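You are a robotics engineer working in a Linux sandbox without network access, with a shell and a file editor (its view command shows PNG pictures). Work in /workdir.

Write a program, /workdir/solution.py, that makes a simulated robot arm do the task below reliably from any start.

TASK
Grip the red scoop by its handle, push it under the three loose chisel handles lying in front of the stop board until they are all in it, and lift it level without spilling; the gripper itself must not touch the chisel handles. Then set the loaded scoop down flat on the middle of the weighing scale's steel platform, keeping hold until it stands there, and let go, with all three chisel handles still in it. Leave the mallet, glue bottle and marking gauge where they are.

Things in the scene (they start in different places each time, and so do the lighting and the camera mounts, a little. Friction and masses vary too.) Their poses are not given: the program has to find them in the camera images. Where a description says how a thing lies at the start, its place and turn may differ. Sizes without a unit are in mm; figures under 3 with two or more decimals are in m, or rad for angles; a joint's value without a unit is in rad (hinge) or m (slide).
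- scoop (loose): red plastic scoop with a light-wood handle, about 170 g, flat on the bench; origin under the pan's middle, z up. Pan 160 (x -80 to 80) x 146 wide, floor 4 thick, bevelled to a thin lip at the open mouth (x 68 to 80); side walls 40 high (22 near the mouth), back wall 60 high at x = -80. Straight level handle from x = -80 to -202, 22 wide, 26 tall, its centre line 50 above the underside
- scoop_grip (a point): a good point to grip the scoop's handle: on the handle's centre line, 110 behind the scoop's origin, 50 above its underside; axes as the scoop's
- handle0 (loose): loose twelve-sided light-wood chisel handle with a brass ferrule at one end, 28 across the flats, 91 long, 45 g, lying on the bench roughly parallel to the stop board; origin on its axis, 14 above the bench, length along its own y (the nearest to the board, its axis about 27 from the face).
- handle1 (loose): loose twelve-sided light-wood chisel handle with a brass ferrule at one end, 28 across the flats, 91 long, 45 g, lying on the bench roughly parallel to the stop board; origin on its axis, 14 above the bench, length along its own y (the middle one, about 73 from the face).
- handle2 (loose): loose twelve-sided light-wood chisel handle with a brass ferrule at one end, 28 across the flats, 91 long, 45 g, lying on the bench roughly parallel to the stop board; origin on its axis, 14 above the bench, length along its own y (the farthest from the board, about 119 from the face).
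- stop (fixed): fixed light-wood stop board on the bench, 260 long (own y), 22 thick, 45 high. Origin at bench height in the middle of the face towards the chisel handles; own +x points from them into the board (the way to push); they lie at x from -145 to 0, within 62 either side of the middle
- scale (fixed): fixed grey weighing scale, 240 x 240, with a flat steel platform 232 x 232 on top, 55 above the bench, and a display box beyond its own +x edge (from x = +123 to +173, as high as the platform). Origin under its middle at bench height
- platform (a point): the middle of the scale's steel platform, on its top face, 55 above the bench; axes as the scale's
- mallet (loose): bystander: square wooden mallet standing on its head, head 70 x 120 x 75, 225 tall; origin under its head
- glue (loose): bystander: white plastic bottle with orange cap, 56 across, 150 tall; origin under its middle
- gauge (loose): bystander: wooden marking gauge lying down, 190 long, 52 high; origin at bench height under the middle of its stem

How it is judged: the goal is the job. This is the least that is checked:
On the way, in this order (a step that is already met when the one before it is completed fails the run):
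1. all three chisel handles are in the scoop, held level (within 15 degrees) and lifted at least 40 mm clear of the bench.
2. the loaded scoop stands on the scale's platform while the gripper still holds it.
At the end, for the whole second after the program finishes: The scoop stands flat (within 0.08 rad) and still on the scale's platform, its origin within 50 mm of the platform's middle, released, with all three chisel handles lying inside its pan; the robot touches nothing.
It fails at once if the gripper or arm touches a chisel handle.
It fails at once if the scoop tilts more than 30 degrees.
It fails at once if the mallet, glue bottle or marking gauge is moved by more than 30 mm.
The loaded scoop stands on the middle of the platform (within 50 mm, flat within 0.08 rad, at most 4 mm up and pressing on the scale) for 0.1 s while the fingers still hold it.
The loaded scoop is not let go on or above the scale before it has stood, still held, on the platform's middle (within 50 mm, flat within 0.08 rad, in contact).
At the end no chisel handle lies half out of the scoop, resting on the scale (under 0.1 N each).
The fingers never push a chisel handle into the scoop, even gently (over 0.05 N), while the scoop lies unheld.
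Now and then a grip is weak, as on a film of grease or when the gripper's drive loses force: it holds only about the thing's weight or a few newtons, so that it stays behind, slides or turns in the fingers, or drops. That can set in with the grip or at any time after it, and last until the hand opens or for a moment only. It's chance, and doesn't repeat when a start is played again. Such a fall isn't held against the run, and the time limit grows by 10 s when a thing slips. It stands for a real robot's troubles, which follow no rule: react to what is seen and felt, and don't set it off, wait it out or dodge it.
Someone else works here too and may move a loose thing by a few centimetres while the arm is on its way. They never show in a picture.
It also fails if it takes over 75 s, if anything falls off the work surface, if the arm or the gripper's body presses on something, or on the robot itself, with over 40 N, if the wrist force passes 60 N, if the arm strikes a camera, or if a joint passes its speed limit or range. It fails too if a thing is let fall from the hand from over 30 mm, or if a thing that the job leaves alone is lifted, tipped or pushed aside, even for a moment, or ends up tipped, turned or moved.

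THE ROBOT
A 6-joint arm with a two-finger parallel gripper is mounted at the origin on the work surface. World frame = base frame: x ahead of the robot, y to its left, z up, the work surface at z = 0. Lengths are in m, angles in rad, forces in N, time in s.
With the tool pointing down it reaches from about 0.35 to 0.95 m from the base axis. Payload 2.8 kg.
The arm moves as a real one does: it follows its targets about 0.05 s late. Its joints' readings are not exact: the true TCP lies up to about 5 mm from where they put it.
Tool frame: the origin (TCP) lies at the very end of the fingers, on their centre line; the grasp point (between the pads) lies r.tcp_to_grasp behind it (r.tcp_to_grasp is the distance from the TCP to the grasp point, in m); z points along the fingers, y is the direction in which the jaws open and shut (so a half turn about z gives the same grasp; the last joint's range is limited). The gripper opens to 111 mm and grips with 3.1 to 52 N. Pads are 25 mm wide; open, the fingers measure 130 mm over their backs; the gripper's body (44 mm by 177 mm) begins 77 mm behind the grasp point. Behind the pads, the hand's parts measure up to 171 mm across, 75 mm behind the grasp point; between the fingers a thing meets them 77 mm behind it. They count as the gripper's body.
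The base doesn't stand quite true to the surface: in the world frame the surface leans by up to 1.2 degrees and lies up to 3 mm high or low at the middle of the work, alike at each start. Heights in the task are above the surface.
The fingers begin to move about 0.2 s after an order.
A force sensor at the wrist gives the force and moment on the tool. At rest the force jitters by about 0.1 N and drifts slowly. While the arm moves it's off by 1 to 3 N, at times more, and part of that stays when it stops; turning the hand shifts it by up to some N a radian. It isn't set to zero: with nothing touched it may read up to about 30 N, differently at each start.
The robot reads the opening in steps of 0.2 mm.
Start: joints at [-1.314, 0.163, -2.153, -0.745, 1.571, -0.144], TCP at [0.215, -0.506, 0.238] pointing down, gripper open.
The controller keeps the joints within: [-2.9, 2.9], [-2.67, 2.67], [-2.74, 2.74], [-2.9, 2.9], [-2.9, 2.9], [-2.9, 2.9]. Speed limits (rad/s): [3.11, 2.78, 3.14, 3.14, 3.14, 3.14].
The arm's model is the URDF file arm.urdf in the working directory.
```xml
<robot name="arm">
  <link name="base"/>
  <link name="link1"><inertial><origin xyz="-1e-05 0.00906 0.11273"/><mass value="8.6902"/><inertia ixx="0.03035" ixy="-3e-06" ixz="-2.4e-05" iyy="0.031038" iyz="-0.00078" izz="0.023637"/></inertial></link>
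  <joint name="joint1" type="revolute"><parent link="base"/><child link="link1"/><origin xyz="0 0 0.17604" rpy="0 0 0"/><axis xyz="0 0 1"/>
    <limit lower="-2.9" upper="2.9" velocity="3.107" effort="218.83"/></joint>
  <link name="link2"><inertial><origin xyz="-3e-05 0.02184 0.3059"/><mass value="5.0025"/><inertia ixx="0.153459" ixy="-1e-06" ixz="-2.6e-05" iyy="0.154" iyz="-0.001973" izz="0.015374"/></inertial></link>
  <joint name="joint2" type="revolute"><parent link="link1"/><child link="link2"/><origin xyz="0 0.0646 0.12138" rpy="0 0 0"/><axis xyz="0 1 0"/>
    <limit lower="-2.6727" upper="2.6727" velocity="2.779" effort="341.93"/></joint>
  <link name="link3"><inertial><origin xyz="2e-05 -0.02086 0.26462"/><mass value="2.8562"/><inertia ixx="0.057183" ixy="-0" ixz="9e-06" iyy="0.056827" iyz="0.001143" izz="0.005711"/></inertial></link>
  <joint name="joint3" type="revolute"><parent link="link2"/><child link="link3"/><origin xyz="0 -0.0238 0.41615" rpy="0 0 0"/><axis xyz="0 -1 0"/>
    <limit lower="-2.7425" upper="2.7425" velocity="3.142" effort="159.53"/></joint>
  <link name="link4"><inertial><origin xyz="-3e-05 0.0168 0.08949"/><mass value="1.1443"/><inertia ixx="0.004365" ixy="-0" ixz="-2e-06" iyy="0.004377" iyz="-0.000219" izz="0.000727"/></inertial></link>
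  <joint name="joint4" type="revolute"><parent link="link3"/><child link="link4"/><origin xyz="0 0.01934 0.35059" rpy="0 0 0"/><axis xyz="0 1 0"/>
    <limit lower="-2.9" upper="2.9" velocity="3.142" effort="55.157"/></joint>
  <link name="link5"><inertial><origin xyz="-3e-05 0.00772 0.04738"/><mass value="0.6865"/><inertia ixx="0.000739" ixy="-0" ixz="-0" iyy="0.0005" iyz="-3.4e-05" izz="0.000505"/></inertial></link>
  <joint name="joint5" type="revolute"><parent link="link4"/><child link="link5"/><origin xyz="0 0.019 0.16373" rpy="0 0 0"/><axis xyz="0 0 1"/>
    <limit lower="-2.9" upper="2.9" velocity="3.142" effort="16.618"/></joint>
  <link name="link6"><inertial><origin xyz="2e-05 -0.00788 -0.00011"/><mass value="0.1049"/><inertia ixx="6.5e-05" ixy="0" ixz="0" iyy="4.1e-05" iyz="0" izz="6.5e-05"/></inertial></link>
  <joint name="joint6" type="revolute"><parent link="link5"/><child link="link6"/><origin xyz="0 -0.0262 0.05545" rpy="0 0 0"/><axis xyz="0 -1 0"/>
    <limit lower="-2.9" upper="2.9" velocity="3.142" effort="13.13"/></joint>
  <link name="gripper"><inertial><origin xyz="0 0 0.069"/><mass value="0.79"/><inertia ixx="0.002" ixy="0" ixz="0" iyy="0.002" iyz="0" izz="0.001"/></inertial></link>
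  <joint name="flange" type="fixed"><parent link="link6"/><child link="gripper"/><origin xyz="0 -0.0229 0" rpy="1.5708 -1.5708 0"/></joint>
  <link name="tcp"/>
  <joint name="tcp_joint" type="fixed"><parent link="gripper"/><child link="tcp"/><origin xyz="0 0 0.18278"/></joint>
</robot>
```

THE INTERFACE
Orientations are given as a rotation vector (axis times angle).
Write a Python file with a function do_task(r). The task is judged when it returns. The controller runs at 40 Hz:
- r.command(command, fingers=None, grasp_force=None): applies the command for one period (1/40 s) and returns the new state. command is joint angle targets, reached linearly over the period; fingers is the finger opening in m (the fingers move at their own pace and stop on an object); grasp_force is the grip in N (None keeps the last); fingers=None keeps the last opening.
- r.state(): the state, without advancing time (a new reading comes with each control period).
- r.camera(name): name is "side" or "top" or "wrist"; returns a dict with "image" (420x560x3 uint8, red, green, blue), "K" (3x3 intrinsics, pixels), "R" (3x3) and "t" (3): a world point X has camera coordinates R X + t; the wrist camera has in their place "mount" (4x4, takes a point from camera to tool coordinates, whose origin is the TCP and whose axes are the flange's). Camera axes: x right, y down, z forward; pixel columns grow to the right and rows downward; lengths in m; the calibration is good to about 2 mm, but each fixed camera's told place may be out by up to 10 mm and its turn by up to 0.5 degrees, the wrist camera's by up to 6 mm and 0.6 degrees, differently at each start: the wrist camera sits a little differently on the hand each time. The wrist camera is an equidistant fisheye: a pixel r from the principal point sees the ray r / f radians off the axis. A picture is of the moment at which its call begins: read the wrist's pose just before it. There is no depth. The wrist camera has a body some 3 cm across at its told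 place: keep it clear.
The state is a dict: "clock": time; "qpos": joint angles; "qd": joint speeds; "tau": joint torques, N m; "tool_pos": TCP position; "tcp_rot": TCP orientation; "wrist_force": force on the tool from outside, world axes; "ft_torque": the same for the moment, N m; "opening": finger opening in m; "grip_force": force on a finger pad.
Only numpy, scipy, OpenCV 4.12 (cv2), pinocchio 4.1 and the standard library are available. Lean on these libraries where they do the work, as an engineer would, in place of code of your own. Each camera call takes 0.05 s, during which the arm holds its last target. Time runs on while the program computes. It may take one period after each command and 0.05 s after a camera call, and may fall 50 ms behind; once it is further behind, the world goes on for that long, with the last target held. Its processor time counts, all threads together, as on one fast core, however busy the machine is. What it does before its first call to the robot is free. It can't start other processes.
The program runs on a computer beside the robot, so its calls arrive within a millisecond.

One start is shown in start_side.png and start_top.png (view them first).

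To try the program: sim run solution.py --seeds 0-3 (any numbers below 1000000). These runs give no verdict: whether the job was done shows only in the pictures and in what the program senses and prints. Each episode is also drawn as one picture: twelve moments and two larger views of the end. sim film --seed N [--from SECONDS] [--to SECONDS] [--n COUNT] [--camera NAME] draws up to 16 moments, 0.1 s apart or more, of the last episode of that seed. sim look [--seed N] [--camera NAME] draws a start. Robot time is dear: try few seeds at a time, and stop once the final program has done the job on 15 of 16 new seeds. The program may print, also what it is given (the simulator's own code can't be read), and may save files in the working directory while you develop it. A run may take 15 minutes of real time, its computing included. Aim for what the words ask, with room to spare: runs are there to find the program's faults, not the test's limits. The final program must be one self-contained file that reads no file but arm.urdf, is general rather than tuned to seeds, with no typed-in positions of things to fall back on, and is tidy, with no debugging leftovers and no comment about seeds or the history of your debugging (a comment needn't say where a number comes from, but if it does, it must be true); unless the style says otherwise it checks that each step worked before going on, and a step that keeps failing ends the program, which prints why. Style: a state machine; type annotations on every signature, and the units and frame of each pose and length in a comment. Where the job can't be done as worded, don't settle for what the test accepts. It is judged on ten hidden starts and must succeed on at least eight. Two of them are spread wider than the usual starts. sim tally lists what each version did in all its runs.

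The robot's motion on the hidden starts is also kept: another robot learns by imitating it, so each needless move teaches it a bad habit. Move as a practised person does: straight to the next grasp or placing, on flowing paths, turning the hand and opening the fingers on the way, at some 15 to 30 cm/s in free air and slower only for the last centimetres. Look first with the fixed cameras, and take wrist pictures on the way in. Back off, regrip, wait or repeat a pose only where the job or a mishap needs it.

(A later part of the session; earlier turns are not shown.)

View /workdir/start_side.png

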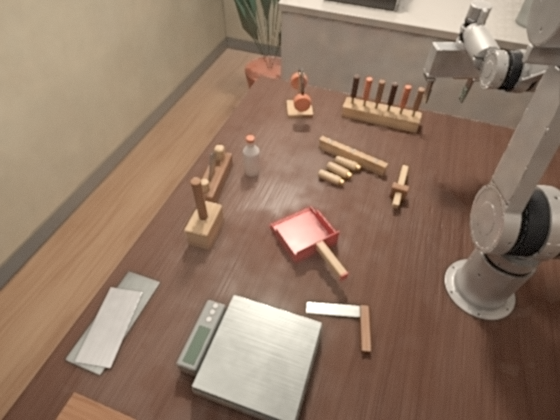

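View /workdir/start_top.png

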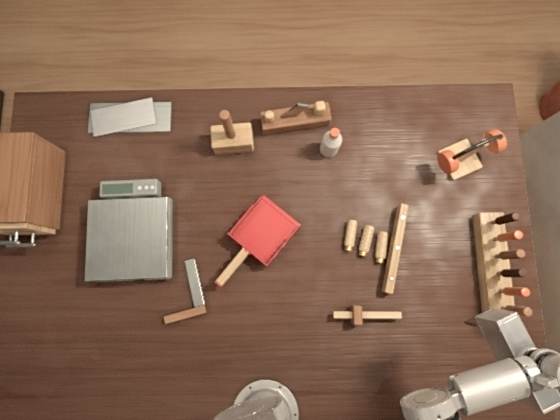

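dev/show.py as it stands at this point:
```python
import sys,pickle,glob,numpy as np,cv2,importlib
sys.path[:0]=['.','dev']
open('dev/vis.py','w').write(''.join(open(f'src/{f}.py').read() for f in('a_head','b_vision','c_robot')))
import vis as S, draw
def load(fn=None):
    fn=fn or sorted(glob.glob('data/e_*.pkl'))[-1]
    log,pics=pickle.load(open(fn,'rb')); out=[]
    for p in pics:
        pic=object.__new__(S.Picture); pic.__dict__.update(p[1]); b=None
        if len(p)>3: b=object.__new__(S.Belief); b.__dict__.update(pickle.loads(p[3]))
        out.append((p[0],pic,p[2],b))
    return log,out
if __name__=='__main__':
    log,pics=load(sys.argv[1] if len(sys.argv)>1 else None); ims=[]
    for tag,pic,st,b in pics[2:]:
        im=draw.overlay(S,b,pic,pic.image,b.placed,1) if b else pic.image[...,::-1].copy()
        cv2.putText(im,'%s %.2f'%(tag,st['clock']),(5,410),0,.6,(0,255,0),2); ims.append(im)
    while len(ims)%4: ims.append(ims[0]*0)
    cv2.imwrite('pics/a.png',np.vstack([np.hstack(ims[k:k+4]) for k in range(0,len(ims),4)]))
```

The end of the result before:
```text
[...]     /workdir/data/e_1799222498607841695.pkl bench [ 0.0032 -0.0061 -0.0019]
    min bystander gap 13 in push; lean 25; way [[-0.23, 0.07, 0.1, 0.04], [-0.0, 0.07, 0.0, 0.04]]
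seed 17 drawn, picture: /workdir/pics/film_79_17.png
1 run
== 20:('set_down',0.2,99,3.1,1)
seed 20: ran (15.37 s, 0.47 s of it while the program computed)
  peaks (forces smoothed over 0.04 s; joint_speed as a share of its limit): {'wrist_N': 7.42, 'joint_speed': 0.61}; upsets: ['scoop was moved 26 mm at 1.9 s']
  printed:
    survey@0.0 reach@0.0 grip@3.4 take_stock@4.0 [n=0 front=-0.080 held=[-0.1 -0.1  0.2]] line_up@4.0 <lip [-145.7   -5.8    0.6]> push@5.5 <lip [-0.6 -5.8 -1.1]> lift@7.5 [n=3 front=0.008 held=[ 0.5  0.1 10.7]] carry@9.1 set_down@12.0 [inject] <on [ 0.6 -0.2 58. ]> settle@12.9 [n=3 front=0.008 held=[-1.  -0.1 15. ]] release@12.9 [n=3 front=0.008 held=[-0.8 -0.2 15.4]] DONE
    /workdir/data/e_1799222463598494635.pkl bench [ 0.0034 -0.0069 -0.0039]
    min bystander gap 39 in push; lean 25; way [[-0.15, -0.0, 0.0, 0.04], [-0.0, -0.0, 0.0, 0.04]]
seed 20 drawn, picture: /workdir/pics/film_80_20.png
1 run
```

```bash
cd /workdir; cat > dev/res2.py <<'E'
import sys,glob,copy,cv2; sys.path.insert(0,'dev')
import show,numpy as np
np.set_printoptions(precision=1,suppress=True,linewidth=220)
S=show.S; fe=S.find_edges; last=[]
def f2(pic,px,n,c,r):
    o,v=fe(pic,px,n,c,r); last.append((px,n,o,v)); return o,v
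S.find_edges=f2; T=[]
log,p=show.load('data/e_1799222477379681534.pkl'); b=copy.deepcopy(p[1][3]); print(b['stop']*1e3,b['top']*1e3,b['side']*1e3)
for a in p[2:4]:
    last.clear(); b.forget('shake'); s=b.fit(a[1],'stop',18,.2); print(s,b['stop']*1e3,b['wrist']*1e3,b['bench']*1e3)
    for L in (last[0],last[-1]):
        im=cv2.resize(a[1].image[...,::-1],None,fx=2,fy=2)
        for q,n,o,v in zip(*L):
            q=q*2+.5
            if np.isfinite(o): cv2.line(im,tuple(q.round().astype(int)),tuple((q+2*o*n).round().astype(int)),(0,255,0) if abs(o)<1.5 else (255,255,0),2)
            elif v: cv2.circle(im,tuple(q.round().astype(int)),2,(255,0,0))
        c=int(np.clip(L[0][:,0].mean()*2,220,900)); T.append(im[:700,c-220:c+220])
cv2.imwrite('pics/a.png',np.hstack(T))
for a in p: print(a[0],a[3]['stop']*1e3,a[3]['wrist']*1e3)
E
python dev/res2.py
```

View /workdir/pics/a.png

```text
[  563.1  -325.9 -2060.8] [ 2.  -1.9 -5.5  0.3 -1.8 -0.5] [-2.2  2.7 -5.7 -0.5 -2.1 -0.2]
0.575 [  559.9  -327.3 -2065.5] [-4.6 -1.3  2.4  1.5 -6.5 -2.1] [ -0.2 -10.1  -3.3]
0.6829268292682927 [  558.9  -327.9 -2062.5] [-4.5 -2.   2.3  1.4 -2.9 -6.3] [-0.9 -8.2 -3.4]
survey [  563.3  -326.  -2060.8] [0. 0. 0. 0. 0. 0.]
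survey [  563.1  -325.9 -2060.8] [0. 0. 0. 0. 0. 0.]
reach [  563.1  -325.9 -2060.8] [0. 0. 0. 0. 0. 0.]
reach [  559.2  -326.1 -2064.7] [-3.2 -3.4  3.1  2.5 -2.8 -4.7]
reach [  559.2  -326.1 -2064.7] [-3.2 -3.3  3.3  2.3 -2.9 -4.8]
reach [  559.1  -326.1 -2063.7] [-3.3 -3.5  3.   1.6 -2.9 -4.7]
grip [  559.4  -328.9 -2057.8] [  1.5  -3.5   3.3   1.7  -3.2 -14.9]
grip [  558.9  -326.  -2063.5] [-3.2 -3.3  3.1  1.5 -3.  -4.6]
take_stock [  558.9  -330.5 -2056.4] [  1.6  -3.5   2.6   2.   -1.4 -17.3]
line_up [  558.9  -330.6 -2056. ] [  2.1  -3.5   2.7   2.   -1.8 -17.9]
line_up [  558.9  -330.7 -2055.8] [  2.4  -3.5   2.7   2.   -2.1 -18.2]
lift [  558.8  -330.8 -2056.6] [  2.7  -3.5   2.7   2.1  -1.9 -17.3]
carry [  558.7  -330.9 -2056.9] [  2.8  -3.5   2.8   2.1  -1.9 -17. ]
settle [  558.6  -331.  -2057.2] [  3.   -3.6   2.8   2.2  -1.8 -16.7]
release [  558.2  -331.4 -2058.9] [  3.3  -3.9   3.2  -1.6  -3.4 -16.8]
```

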